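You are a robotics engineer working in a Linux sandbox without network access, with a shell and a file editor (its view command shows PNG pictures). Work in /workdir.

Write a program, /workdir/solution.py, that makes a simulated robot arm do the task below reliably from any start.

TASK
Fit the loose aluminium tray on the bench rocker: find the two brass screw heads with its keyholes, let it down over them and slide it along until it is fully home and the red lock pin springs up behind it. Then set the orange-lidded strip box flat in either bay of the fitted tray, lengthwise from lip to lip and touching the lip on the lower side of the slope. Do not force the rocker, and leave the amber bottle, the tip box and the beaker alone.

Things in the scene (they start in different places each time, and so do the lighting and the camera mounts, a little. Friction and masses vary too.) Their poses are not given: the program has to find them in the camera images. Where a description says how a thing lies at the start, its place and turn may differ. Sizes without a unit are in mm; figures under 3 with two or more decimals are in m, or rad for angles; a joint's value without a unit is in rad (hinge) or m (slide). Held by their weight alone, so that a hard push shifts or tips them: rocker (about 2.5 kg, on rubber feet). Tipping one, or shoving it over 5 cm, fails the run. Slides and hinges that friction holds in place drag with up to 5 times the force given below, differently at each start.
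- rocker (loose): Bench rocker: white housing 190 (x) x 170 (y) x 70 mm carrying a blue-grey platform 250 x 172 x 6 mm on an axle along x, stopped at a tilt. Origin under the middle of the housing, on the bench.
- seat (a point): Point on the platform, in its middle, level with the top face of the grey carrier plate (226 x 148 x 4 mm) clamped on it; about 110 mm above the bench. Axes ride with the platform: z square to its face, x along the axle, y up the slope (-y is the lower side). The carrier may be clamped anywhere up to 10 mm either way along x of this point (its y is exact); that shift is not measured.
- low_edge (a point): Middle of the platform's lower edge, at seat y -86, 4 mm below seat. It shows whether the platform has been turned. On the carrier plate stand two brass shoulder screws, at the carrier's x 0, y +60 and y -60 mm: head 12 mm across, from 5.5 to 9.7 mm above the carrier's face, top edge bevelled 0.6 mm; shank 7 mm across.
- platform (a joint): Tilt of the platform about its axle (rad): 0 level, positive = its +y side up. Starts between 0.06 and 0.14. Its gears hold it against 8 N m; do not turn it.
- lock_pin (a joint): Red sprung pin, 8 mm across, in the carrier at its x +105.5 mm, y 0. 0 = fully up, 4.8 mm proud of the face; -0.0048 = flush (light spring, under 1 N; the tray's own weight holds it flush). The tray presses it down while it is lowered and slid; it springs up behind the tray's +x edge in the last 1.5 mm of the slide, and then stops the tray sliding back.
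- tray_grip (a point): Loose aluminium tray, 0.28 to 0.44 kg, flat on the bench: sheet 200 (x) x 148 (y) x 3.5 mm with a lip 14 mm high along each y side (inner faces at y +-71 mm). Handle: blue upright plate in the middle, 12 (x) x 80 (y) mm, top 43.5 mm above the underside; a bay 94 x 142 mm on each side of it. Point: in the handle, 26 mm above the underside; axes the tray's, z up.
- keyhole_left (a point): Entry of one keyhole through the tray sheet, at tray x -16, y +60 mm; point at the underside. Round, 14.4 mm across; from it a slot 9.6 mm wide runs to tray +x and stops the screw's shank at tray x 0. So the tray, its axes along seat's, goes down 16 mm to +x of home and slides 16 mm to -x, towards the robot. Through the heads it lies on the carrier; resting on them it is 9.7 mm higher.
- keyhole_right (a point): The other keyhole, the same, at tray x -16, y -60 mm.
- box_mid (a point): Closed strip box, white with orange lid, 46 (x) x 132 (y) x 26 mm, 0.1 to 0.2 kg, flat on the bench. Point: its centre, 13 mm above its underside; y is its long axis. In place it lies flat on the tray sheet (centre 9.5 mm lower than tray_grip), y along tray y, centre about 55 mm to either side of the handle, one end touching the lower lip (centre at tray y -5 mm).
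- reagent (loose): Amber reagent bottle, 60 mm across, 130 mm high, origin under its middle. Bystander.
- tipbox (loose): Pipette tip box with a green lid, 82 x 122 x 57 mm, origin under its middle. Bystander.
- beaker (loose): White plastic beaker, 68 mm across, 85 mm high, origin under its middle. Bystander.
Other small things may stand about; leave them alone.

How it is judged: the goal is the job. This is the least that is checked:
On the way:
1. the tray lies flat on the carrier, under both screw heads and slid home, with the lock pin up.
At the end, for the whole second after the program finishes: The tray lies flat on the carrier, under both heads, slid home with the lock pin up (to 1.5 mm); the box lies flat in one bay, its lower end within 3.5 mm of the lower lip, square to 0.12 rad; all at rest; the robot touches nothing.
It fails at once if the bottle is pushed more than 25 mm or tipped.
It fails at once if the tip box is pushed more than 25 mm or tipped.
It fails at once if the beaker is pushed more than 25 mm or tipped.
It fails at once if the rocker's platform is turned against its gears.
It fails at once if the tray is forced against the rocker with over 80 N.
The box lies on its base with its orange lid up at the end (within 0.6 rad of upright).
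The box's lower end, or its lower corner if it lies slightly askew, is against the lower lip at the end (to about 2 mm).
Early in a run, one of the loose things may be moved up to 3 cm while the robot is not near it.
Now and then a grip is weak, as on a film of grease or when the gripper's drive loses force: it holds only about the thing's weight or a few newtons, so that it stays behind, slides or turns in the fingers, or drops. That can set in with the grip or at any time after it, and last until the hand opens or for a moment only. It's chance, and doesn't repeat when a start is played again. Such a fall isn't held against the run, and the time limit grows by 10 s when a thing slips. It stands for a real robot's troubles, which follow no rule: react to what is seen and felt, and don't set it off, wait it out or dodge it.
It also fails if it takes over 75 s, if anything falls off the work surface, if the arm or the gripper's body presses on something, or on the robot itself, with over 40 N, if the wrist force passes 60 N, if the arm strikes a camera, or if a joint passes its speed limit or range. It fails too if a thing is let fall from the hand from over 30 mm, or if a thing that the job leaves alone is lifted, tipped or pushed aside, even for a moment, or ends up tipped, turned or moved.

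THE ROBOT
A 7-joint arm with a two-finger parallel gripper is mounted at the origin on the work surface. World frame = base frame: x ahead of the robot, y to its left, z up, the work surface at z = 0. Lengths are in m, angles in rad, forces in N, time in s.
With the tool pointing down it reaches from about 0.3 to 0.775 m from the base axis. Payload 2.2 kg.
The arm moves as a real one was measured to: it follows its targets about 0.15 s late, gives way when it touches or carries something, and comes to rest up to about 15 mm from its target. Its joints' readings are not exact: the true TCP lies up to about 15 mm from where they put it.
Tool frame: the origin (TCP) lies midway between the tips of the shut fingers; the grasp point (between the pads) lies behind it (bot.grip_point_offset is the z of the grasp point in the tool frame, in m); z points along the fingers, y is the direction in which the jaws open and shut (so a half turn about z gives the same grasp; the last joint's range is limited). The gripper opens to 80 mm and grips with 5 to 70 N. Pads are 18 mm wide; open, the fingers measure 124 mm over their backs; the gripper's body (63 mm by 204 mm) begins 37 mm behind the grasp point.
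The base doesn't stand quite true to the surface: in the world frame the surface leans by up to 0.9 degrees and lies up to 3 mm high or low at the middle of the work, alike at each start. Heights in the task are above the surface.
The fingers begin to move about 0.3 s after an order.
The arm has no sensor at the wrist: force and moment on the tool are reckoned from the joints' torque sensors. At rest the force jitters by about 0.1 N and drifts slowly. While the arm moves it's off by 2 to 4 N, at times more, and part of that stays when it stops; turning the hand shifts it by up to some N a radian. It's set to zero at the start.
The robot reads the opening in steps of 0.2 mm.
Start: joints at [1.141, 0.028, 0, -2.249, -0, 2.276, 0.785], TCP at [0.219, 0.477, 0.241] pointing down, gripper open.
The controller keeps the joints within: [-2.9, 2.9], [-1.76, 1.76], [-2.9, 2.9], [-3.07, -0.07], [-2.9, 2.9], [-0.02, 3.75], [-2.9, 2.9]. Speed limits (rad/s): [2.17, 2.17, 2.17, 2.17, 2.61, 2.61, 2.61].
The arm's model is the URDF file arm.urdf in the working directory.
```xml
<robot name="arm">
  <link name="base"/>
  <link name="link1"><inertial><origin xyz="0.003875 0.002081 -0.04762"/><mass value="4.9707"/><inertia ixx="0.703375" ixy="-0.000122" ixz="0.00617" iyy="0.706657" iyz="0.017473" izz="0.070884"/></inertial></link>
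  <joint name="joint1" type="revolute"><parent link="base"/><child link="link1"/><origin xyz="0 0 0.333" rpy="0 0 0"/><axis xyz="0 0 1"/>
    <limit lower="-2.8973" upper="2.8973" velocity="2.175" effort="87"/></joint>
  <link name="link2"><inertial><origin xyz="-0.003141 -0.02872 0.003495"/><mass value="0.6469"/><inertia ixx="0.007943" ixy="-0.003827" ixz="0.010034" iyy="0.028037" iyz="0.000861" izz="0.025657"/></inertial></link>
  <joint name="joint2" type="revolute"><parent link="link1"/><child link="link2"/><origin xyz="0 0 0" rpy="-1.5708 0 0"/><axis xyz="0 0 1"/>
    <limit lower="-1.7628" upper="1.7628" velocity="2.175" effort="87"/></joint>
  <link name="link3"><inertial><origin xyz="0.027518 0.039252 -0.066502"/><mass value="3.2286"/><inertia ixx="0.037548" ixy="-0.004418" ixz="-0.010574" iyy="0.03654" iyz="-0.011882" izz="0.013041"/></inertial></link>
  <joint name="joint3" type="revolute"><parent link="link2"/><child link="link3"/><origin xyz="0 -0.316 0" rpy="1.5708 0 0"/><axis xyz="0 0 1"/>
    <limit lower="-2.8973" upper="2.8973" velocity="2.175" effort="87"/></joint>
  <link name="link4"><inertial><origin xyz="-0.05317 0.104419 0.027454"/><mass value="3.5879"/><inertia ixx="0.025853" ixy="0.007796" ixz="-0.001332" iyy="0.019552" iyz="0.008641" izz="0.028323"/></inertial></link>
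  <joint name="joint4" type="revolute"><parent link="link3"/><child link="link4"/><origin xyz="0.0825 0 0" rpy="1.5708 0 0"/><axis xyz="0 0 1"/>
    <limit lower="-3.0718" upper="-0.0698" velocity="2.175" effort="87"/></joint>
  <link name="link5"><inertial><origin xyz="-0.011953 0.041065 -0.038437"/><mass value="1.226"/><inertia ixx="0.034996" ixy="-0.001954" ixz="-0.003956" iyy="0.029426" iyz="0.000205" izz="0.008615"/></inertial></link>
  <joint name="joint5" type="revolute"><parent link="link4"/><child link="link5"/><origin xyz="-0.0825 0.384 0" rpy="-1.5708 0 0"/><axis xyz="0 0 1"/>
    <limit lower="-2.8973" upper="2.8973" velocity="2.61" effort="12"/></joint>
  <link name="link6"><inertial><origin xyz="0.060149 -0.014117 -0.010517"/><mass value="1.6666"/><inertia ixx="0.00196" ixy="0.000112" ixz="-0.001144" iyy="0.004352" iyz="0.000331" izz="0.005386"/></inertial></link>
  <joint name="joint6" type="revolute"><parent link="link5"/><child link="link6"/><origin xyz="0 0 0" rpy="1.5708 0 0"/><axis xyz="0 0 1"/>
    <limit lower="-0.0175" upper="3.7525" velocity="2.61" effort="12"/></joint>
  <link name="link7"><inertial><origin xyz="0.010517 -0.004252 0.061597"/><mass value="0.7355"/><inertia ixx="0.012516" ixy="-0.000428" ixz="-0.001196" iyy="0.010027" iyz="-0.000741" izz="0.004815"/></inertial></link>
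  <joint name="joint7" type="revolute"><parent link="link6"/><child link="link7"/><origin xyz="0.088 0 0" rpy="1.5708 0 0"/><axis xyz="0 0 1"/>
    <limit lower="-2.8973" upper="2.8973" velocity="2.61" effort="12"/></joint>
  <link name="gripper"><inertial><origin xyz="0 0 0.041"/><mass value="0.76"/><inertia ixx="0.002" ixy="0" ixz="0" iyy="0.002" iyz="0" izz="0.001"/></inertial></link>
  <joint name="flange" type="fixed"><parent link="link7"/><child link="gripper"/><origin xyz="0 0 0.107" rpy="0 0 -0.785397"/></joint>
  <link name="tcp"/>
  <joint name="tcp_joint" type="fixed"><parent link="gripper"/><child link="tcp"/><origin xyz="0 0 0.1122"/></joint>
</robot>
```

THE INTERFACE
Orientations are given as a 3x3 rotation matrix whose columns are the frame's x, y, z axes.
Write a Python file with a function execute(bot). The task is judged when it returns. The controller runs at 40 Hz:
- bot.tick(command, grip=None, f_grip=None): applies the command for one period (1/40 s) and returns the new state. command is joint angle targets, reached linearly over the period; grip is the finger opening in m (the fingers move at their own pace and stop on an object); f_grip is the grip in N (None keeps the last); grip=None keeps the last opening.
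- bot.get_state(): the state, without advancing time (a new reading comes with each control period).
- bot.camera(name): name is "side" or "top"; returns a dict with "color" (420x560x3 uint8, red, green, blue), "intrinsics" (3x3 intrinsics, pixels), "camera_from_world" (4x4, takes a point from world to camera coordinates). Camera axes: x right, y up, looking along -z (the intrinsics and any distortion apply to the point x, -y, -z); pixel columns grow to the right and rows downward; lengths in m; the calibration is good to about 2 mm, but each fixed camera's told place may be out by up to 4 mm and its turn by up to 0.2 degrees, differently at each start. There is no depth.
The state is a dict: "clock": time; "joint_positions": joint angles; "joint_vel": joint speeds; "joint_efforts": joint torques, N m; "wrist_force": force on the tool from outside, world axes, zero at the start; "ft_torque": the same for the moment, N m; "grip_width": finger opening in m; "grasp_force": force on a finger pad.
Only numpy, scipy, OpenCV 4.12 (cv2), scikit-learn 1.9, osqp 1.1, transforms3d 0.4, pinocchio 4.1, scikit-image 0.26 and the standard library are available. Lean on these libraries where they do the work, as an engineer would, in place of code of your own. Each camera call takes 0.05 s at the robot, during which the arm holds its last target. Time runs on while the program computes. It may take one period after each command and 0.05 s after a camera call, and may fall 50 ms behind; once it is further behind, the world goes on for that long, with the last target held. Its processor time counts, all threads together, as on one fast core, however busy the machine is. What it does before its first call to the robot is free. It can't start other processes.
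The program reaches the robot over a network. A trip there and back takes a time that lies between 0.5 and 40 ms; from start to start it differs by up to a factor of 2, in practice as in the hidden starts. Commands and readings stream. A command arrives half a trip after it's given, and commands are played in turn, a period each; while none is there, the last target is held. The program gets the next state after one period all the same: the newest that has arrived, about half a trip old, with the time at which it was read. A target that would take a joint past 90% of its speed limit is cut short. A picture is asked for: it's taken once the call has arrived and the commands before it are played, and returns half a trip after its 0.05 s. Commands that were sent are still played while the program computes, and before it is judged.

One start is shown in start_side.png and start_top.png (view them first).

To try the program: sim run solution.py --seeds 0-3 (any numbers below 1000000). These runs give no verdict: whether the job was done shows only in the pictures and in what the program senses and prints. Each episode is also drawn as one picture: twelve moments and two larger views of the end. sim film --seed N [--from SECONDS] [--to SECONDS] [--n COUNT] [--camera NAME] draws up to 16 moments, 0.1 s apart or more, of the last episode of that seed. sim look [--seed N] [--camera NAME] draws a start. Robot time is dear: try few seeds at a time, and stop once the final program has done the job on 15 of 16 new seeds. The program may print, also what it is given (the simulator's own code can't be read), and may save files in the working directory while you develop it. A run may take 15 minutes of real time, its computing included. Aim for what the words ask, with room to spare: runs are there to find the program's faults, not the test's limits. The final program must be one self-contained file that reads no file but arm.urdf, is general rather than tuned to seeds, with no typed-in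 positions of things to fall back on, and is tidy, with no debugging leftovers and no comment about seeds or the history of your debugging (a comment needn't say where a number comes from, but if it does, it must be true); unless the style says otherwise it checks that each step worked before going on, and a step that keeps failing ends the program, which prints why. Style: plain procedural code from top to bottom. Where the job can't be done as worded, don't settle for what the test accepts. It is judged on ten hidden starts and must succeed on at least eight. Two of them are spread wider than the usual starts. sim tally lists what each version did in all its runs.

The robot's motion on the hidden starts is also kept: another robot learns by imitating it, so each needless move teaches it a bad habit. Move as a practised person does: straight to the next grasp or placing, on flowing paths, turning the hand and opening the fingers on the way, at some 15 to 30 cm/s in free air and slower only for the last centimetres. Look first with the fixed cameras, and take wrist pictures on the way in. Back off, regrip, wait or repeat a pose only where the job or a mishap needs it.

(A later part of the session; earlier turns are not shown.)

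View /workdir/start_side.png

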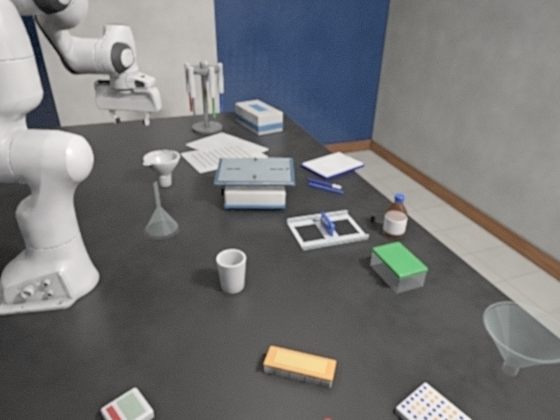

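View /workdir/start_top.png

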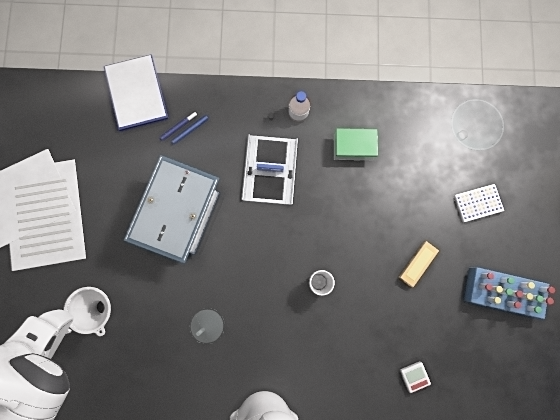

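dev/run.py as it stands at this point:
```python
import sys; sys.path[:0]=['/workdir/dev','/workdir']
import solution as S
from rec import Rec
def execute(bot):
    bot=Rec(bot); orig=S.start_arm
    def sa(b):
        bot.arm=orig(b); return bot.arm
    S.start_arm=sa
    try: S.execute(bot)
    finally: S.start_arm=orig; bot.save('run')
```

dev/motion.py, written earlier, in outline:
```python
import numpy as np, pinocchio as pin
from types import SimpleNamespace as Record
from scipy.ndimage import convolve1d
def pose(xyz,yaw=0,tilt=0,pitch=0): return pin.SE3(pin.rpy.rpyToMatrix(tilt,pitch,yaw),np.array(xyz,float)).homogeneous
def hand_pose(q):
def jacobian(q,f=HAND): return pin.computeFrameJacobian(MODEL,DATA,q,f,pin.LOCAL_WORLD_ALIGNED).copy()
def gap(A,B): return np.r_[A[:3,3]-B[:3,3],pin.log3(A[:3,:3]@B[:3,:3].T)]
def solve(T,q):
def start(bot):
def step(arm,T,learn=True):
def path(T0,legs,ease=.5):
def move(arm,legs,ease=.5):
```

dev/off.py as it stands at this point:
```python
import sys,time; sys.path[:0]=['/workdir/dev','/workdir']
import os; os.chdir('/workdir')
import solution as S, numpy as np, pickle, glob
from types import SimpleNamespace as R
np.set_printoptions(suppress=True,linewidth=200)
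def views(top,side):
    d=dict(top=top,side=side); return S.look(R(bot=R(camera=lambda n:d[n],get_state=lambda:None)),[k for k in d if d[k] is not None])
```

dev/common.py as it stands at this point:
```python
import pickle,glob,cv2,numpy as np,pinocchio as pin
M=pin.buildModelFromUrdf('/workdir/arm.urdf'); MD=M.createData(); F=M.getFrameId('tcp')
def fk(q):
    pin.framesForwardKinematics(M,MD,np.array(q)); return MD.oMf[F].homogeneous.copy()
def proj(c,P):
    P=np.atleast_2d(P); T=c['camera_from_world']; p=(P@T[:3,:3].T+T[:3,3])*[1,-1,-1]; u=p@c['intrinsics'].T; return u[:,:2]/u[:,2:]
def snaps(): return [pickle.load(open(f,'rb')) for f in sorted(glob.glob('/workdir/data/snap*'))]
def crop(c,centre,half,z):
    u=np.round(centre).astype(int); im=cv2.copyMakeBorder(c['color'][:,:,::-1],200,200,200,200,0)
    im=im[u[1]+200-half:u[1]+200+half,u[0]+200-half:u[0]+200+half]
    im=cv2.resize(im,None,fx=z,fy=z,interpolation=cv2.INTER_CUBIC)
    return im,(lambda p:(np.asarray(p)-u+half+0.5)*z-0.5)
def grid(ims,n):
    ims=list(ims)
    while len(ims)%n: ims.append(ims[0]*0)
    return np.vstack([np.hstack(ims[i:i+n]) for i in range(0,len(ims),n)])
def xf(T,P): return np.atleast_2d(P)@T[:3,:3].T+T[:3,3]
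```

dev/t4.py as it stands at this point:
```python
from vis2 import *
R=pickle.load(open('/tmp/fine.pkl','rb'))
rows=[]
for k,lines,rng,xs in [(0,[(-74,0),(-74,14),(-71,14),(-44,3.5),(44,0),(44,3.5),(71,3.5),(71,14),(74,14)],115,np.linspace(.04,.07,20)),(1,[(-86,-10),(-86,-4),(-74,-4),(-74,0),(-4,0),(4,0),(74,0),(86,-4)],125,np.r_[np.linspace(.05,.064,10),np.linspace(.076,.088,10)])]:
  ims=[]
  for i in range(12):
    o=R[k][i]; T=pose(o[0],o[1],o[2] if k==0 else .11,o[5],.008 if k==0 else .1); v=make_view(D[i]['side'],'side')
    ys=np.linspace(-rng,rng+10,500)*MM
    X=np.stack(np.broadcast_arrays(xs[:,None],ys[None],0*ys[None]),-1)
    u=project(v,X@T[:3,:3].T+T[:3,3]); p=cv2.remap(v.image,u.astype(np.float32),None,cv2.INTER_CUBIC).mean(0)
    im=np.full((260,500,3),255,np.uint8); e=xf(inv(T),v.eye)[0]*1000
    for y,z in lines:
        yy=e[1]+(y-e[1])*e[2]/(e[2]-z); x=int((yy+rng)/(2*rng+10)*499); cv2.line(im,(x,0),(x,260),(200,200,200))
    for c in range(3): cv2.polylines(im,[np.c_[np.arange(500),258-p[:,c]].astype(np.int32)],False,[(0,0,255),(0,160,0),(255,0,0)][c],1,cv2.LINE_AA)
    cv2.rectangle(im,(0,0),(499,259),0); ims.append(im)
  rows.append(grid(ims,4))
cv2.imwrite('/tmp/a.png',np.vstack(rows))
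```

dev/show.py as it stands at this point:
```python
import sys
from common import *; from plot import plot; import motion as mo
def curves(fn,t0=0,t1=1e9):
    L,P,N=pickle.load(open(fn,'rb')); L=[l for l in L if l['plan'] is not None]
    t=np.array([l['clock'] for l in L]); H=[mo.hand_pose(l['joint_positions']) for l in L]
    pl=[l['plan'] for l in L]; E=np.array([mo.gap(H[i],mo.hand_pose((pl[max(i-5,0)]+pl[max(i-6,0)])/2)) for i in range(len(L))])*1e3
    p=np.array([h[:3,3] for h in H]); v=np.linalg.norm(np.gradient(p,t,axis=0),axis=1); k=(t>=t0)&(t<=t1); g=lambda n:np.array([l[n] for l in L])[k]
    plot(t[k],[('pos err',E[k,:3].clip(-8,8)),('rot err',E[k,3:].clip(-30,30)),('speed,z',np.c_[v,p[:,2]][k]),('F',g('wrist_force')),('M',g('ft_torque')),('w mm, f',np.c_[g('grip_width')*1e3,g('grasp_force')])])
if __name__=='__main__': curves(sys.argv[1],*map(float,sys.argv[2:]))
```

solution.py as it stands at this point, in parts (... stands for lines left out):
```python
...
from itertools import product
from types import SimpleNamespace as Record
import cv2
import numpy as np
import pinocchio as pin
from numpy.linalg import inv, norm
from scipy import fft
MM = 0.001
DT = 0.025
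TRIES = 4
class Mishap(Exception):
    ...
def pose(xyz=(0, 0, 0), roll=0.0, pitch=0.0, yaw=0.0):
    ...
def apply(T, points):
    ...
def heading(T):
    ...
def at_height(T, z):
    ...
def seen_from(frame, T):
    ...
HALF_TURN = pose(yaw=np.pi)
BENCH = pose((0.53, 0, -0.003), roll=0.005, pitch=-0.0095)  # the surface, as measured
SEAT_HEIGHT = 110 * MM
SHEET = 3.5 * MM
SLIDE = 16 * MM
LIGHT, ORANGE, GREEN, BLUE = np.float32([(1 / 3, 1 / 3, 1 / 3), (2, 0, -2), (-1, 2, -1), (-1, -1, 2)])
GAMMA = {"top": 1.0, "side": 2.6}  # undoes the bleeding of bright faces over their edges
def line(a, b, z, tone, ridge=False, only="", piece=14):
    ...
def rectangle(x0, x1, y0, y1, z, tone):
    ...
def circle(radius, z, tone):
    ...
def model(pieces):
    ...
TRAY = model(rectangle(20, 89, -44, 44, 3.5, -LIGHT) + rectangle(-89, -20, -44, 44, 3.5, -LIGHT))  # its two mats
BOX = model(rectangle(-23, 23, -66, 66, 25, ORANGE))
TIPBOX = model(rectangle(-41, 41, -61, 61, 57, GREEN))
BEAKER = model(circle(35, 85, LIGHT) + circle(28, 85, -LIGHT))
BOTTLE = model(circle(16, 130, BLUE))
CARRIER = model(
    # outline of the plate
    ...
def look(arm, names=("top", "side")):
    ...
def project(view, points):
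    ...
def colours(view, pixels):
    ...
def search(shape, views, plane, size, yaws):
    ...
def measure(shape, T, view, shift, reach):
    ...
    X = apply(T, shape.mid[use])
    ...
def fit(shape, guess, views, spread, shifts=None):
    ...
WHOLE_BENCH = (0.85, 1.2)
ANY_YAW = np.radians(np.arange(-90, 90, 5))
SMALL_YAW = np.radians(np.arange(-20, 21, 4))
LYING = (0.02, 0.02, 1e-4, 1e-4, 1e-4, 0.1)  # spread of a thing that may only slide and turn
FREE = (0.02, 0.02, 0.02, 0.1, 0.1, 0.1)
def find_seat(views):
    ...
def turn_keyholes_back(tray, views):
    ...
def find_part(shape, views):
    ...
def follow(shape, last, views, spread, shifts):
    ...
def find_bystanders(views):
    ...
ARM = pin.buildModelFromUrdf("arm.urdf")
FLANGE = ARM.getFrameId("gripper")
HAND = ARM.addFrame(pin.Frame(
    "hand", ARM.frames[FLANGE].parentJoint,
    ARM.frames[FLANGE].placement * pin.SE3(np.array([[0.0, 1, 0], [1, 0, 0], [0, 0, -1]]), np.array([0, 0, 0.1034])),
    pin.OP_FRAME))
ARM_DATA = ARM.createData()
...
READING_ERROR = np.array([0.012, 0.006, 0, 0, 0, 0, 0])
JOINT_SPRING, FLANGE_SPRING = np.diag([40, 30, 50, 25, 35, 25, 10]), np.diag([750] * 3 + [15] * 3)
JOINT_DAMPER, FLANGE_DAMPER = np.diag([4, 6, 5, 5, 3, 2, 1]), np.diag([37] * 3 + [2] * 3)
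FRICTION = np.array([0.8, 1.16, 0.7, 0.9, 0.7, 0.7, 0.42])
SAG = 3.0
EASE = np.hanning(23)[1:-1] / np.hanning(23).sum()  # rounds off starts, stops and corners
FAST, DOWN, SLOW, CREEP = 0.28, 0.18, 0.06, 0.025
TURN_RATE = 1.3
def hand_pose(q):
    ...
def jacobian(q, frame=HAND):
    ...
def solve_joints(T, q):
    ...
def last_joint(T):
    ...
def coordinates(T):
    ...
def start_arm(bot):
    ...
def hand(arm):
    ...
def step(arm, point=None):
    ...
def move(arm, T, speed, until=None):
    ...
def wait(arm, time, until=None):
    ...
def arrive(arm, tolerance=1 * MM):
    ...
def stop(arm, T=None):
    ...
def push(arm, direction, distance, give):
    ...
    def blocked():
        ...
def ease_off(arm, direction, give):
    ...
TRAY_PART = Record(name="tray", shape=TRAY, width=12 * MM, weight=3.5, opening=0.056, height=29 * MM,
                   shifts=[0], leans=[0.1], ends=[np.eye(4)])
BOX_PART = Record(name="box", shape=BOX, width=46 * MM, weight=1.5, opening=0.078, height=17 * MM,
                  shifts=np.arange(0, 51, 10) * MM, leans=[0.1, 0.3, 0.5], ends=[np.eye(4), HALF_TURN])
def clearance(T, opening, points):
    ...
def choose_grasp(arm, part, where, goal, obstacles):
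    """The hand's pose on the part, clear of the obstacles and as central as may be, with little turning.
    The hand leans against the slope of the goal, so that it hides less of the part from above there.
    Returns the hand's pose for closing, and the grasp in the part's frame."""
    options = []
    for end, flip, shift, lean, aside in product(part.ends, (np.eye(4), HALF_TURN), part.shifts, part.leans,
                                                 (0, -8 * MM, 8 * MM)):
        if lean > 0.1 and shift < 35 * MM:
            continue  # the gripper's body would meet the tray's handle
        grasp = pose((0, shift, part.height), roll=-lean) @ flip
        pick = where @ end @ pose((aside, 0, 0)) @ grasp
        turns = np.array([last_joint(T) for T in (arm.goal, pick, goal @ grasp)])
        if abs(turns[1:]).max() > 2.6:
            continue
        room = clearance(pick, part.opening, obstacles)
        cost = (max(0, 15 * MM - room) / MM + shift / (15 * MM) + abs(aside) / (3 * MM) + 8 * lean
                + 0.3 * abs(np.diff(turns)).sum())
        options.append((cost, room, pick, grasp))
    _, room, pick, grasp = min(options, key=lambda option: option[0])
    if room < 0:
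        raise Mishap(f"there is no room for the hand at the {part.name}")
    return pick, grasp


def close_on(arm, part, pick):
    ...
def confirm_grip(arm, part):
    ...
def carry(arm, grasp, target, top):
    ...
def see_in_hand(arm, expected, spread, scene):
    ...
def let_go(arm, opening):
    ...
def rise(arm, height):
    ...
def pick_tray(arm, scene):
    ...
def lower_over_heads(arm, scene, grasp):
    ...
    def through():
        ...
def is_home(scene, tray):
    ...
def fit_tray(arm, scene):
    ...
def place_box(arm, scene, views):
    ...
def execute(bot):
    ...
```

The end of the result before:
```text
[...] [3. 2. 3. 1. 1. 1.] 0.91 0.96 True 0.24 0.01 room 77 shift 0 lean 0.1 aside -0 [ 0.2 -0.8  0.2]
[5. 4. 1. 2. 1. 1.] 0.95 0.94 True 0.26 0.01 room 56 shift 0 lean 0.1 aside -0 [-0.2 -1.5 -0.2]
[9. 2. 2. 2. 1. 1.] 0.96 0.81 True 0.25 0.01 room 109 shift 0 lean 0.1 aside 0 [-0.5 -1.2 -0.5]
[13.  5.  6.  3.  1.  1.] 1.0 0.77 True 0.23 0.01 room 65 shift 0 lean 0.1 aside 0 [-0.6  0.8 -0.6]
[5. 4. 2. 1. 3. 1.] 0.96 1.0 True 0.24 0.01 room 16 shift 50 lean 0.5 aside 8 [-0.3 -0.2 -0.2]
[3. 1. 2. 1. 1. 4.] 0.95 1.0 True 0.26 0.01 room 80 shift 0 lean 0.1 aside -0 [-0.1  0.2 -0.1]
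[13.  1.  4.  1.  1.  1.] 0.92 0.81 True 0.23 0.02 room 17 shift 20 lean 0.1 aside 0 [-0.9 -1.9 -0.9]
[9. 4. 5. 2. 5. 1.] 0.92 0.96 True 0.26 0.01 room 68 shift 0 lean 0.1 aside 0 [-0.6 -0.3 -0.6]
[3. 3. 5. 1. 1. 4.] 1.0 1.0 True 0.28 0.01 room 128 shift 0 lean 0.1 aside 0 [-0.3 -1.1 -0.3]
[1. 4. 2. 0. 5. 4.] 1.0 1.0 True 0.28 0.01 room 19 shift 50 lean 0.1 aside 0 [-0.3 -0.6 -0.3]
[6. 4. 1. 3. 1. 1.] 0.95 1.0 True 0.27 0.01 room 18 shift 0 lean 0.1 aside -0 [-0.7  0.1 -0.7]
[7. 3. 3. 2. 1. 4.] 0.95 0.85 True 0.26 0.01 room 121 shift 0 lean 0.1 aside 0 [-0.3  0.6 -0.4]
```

```bash
cd /workdir; sed -i 's/+ 0.3 \* abs(np.diff(turns)).sum())/+ 0.3 * abs(np.diff(turns)).sum() + 0.2 * abs(turns[2]))/' solution.py; sim run dev/run.py --seeds 3-5
```

```text
seed 3: ran (16.28 s, 0.15 s of it while the program computed)
  peaks (forces smoothed over 0.04 s; joint_speed as a share of its limit): {'wrist_N': 6.41, 'joint_speed': 0.32}
  printed:
    seat 0.75625 [ 0.0001  0.     -0.     -0.     -0.     -0.0005]
    in hand [ 0.0007 -0.0016  0.001  -0.021   0.0082 -0.0066]
    down [ 0.016  -0.0001  0.0086  0.0002 -0.0017 -0.0015]
    spiral
    Stopped: the keyholes did not find the screw heads
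    log data/run_09f20d.pkl
seed 4: ran (26.44 s, 0.21 s of it while the program computed)
  peaks (forces smoothed over 0.04 s; joint_speed as a share of its limit): {'wrist_N': 10.23, 'joint_speed': 0.32}
  printed:
    seat 0.75 [ 0.     -0.     -0.      0.      0.      0.0002]
    in hand [ 0.0018 -0.0047  0.0018 -0.0168  0.0086 -0.0187]
    down [ 0.0162 -0.0005  0.0017  0.0004 -0.0018 -0.0023]
    slid True [-0.0008  0.0004  0.0016  0.0082 -0.0071  0.0083]
    home? [-0.0004 -0.0001  0.0022 -0.0063 -0.0011  0.006 ]
    box grasp [ 0.     0.     0.017 -0.1   -0.     0.   ]
    home? [-0.0003  0.0008  0.003   0.0278  0.0007 -0.0017]
    box in hand [ 0.0024  0.0023  0.0006 -0.008  -0.0004 -0.0023]
    box down [ 0.0001 -0.0018 -0.0003  0.0002 -0.0017 -0.0013]
    box slid True [ 0.0011 -0.0093  0.0001  0.0097 -0.007   0.0032]
    box end 0.6041666666666666 [ 0.0022 -0.0099  0.0005  0.0002  0.0035  0.0319]
    log data/run_247380.pkl
seed 5: ran (27.79 s, 0.14 s of it while the program computed)
  peaks (forces smoothed over 0.04 s; joint_speed as a share of its limit): {'wrist_N': 9.83, 'joint_speed': 0.35}
  printed:
    seat 0.9 [-0.     -0.     -0.     -0.     -0.     -0.0003]
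    in hand [-0.0004 -0.0074  0.0008 -0.021   0.005  -0.026 ]
    down [ 0.0159 -0.0002  0.001  -0.0003 -0.0008  0.0012]
    slid True [-0.0003  0.0009  0.0007  0.0066 -0.0143  0.0115]
    home? [-0.0006  0.0004  0.0012 -0.0121 -0.0069  0.0057]
    box grasp [ 0.     0.     0.017 -0.1   -0.     0.   ]
    home? [-0.0021  0.0006  0.0052  0.0418 -0.0259  0.0015]
    box in hand [ 0.0009 -0.0028 -0.0067 -0.0896 -0.0006 -0.0066]
    box down [-0.0005 -0.0015 -0.0028  0.     -0.0015 -0.0008]
    box slid True [ 0.0017 -0.0096 -0.0013  0.005  -0.0068  0.0027]
    box end 0.5416666666666666 [ 0.0005 -0.0071  0.0002 -0.     -0.     -0.0005]
    log data/run_c09d9d.pkl
seed 3 drawn, picture: /workdir/pics/film_47_3.png
seed 4 drawn, picture: /workdir/pics/film_47_4.png
seed 5 drawn, picture: /workdir/pics/film_47_5.png
3 run
```

View /workdir/pics/film_47_4.png

```bash
cd /workdir/dev; sed -i 's/import motion as mo/from off import S; import motion as mo; mo.hand_pose=S.hand_pose/; s/(pl\[max(i-5,0)\]+pl\[max(i-6,0)\])\/2/pl[max(i-4,0)]/' show.py; python show.py /workdir/data/run_247380.pkl
cat > ov.py <<'E'
from off import *
from common import crop,proj,grid
import cv2
def overlay(p,shape,T,shift,half=50,z=6,centre=None):
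    v=views(p if p['name']=='top' else None,p if p['name']=='side' else None)[0]
    im,f=crop(p,S.project(v,T[:3,3] if centre is None else centre),half,z)
    use=(shape.only=='')|(shape.only==v.name); X,n,rate,off,w=S.measure(shape,T,v,shift,1.5)
    for m,h,o,ww in zip(shape.mid[use],shape.half[use],off,w):
        a,b=f(S.project(v,S.apply(T,np.array([m-.6*h,m+.6*h])))+shift)
        cv2.line(im,tuple((a*16).astype(int)),tuple((b*16).astype(int)),(255,128,0) if ww<.3 else (0,255,0) if abs(o)<.5 else (0,0,255),1,cv2.LINE_AA,4)
    cv2.putText(im,'%.1f'%p['s']['clock'],(5,20),0,.6,(0,255,255)); return im
E
cat > t9.py <<'E'
from ov import *
ims=[]
for k in ('247380','c09d9d'):
    L,P,N=pickle.load(open(f'data/run_{k}.pkl','rb')); seat,sh=S.find_seat(views(P[0],P[1])); print(len(P),sh,S.seen_from(S.BENCH,seat))
    for i in (5,9,11,13):
        V=views(P[i],P[i+1]); H=S.hand_pose(P[i+1]['s']['joint_positions'])
        if i==5: m=S.TRAY; T,s=S.follow(m,H@S.inv(S.pose((0,0,.029),-.1)),V,S.FREE,sh)
        if i==9: m=S.TRAY; T,s=S.follow(m,seat,V,S.FREE,sh)
        if i==11: m=S.BOX; T,s=S.follow(m,H@S.inv(S.pose((0,0,.017),-.1)),V,(0.01, 0.01, 0.005, 0.02, 0.003, 0.01),sh)
        if i==13: m=S.BOX; T,s=S.follow(m,seat@S.pose((-.057,-.005,.0035)),V,S.LYING,sh)
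        ims+=[overlay(p,m,T,sh[p['name']],40,6) for p in P[i:i+2]]
cv2.imwrite('/tmp/a.png',grid(ims,4))
E
python t9.py
```

View /tmp/a.png

View /tmp/p.png

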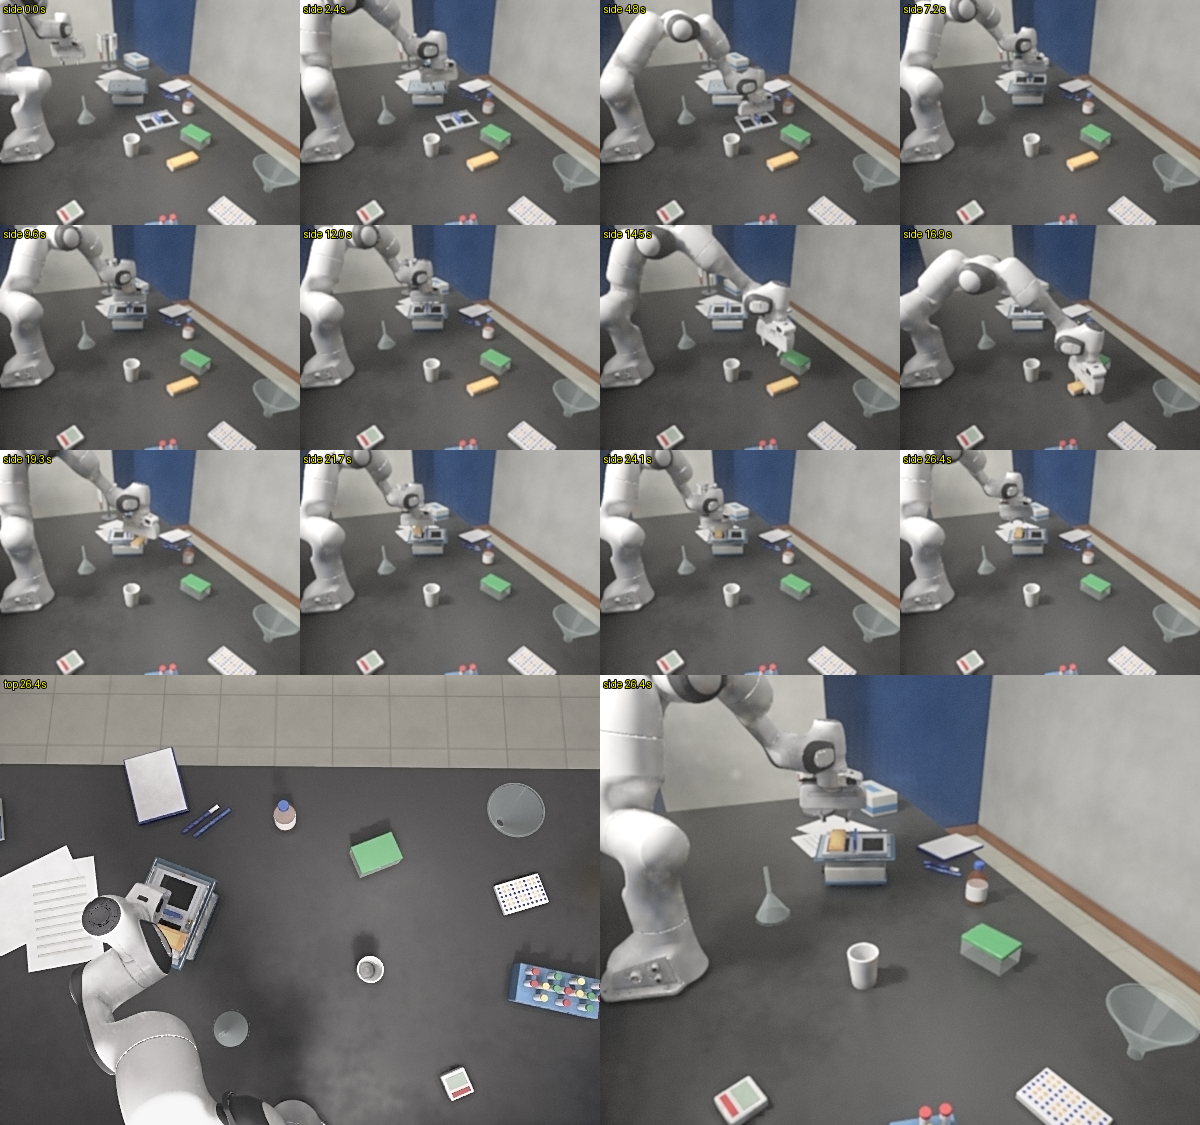

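```text
15 {'top': array([0.11812278, 0.94832832]), 'side': array([-1.16654143,  0.18914922])} [ 0.0079094   0.32727201  0.10994563  0.10178033 -0.01736886 -0.33900226]
15 {'top': array([-0.68108077,  0.51828159]), 'side': array([-0.92645288, -0.88212752])} [ 0.01992959  0.14504382  0.10996369  0.07863766 -0.00685877 -0.17405836]
```

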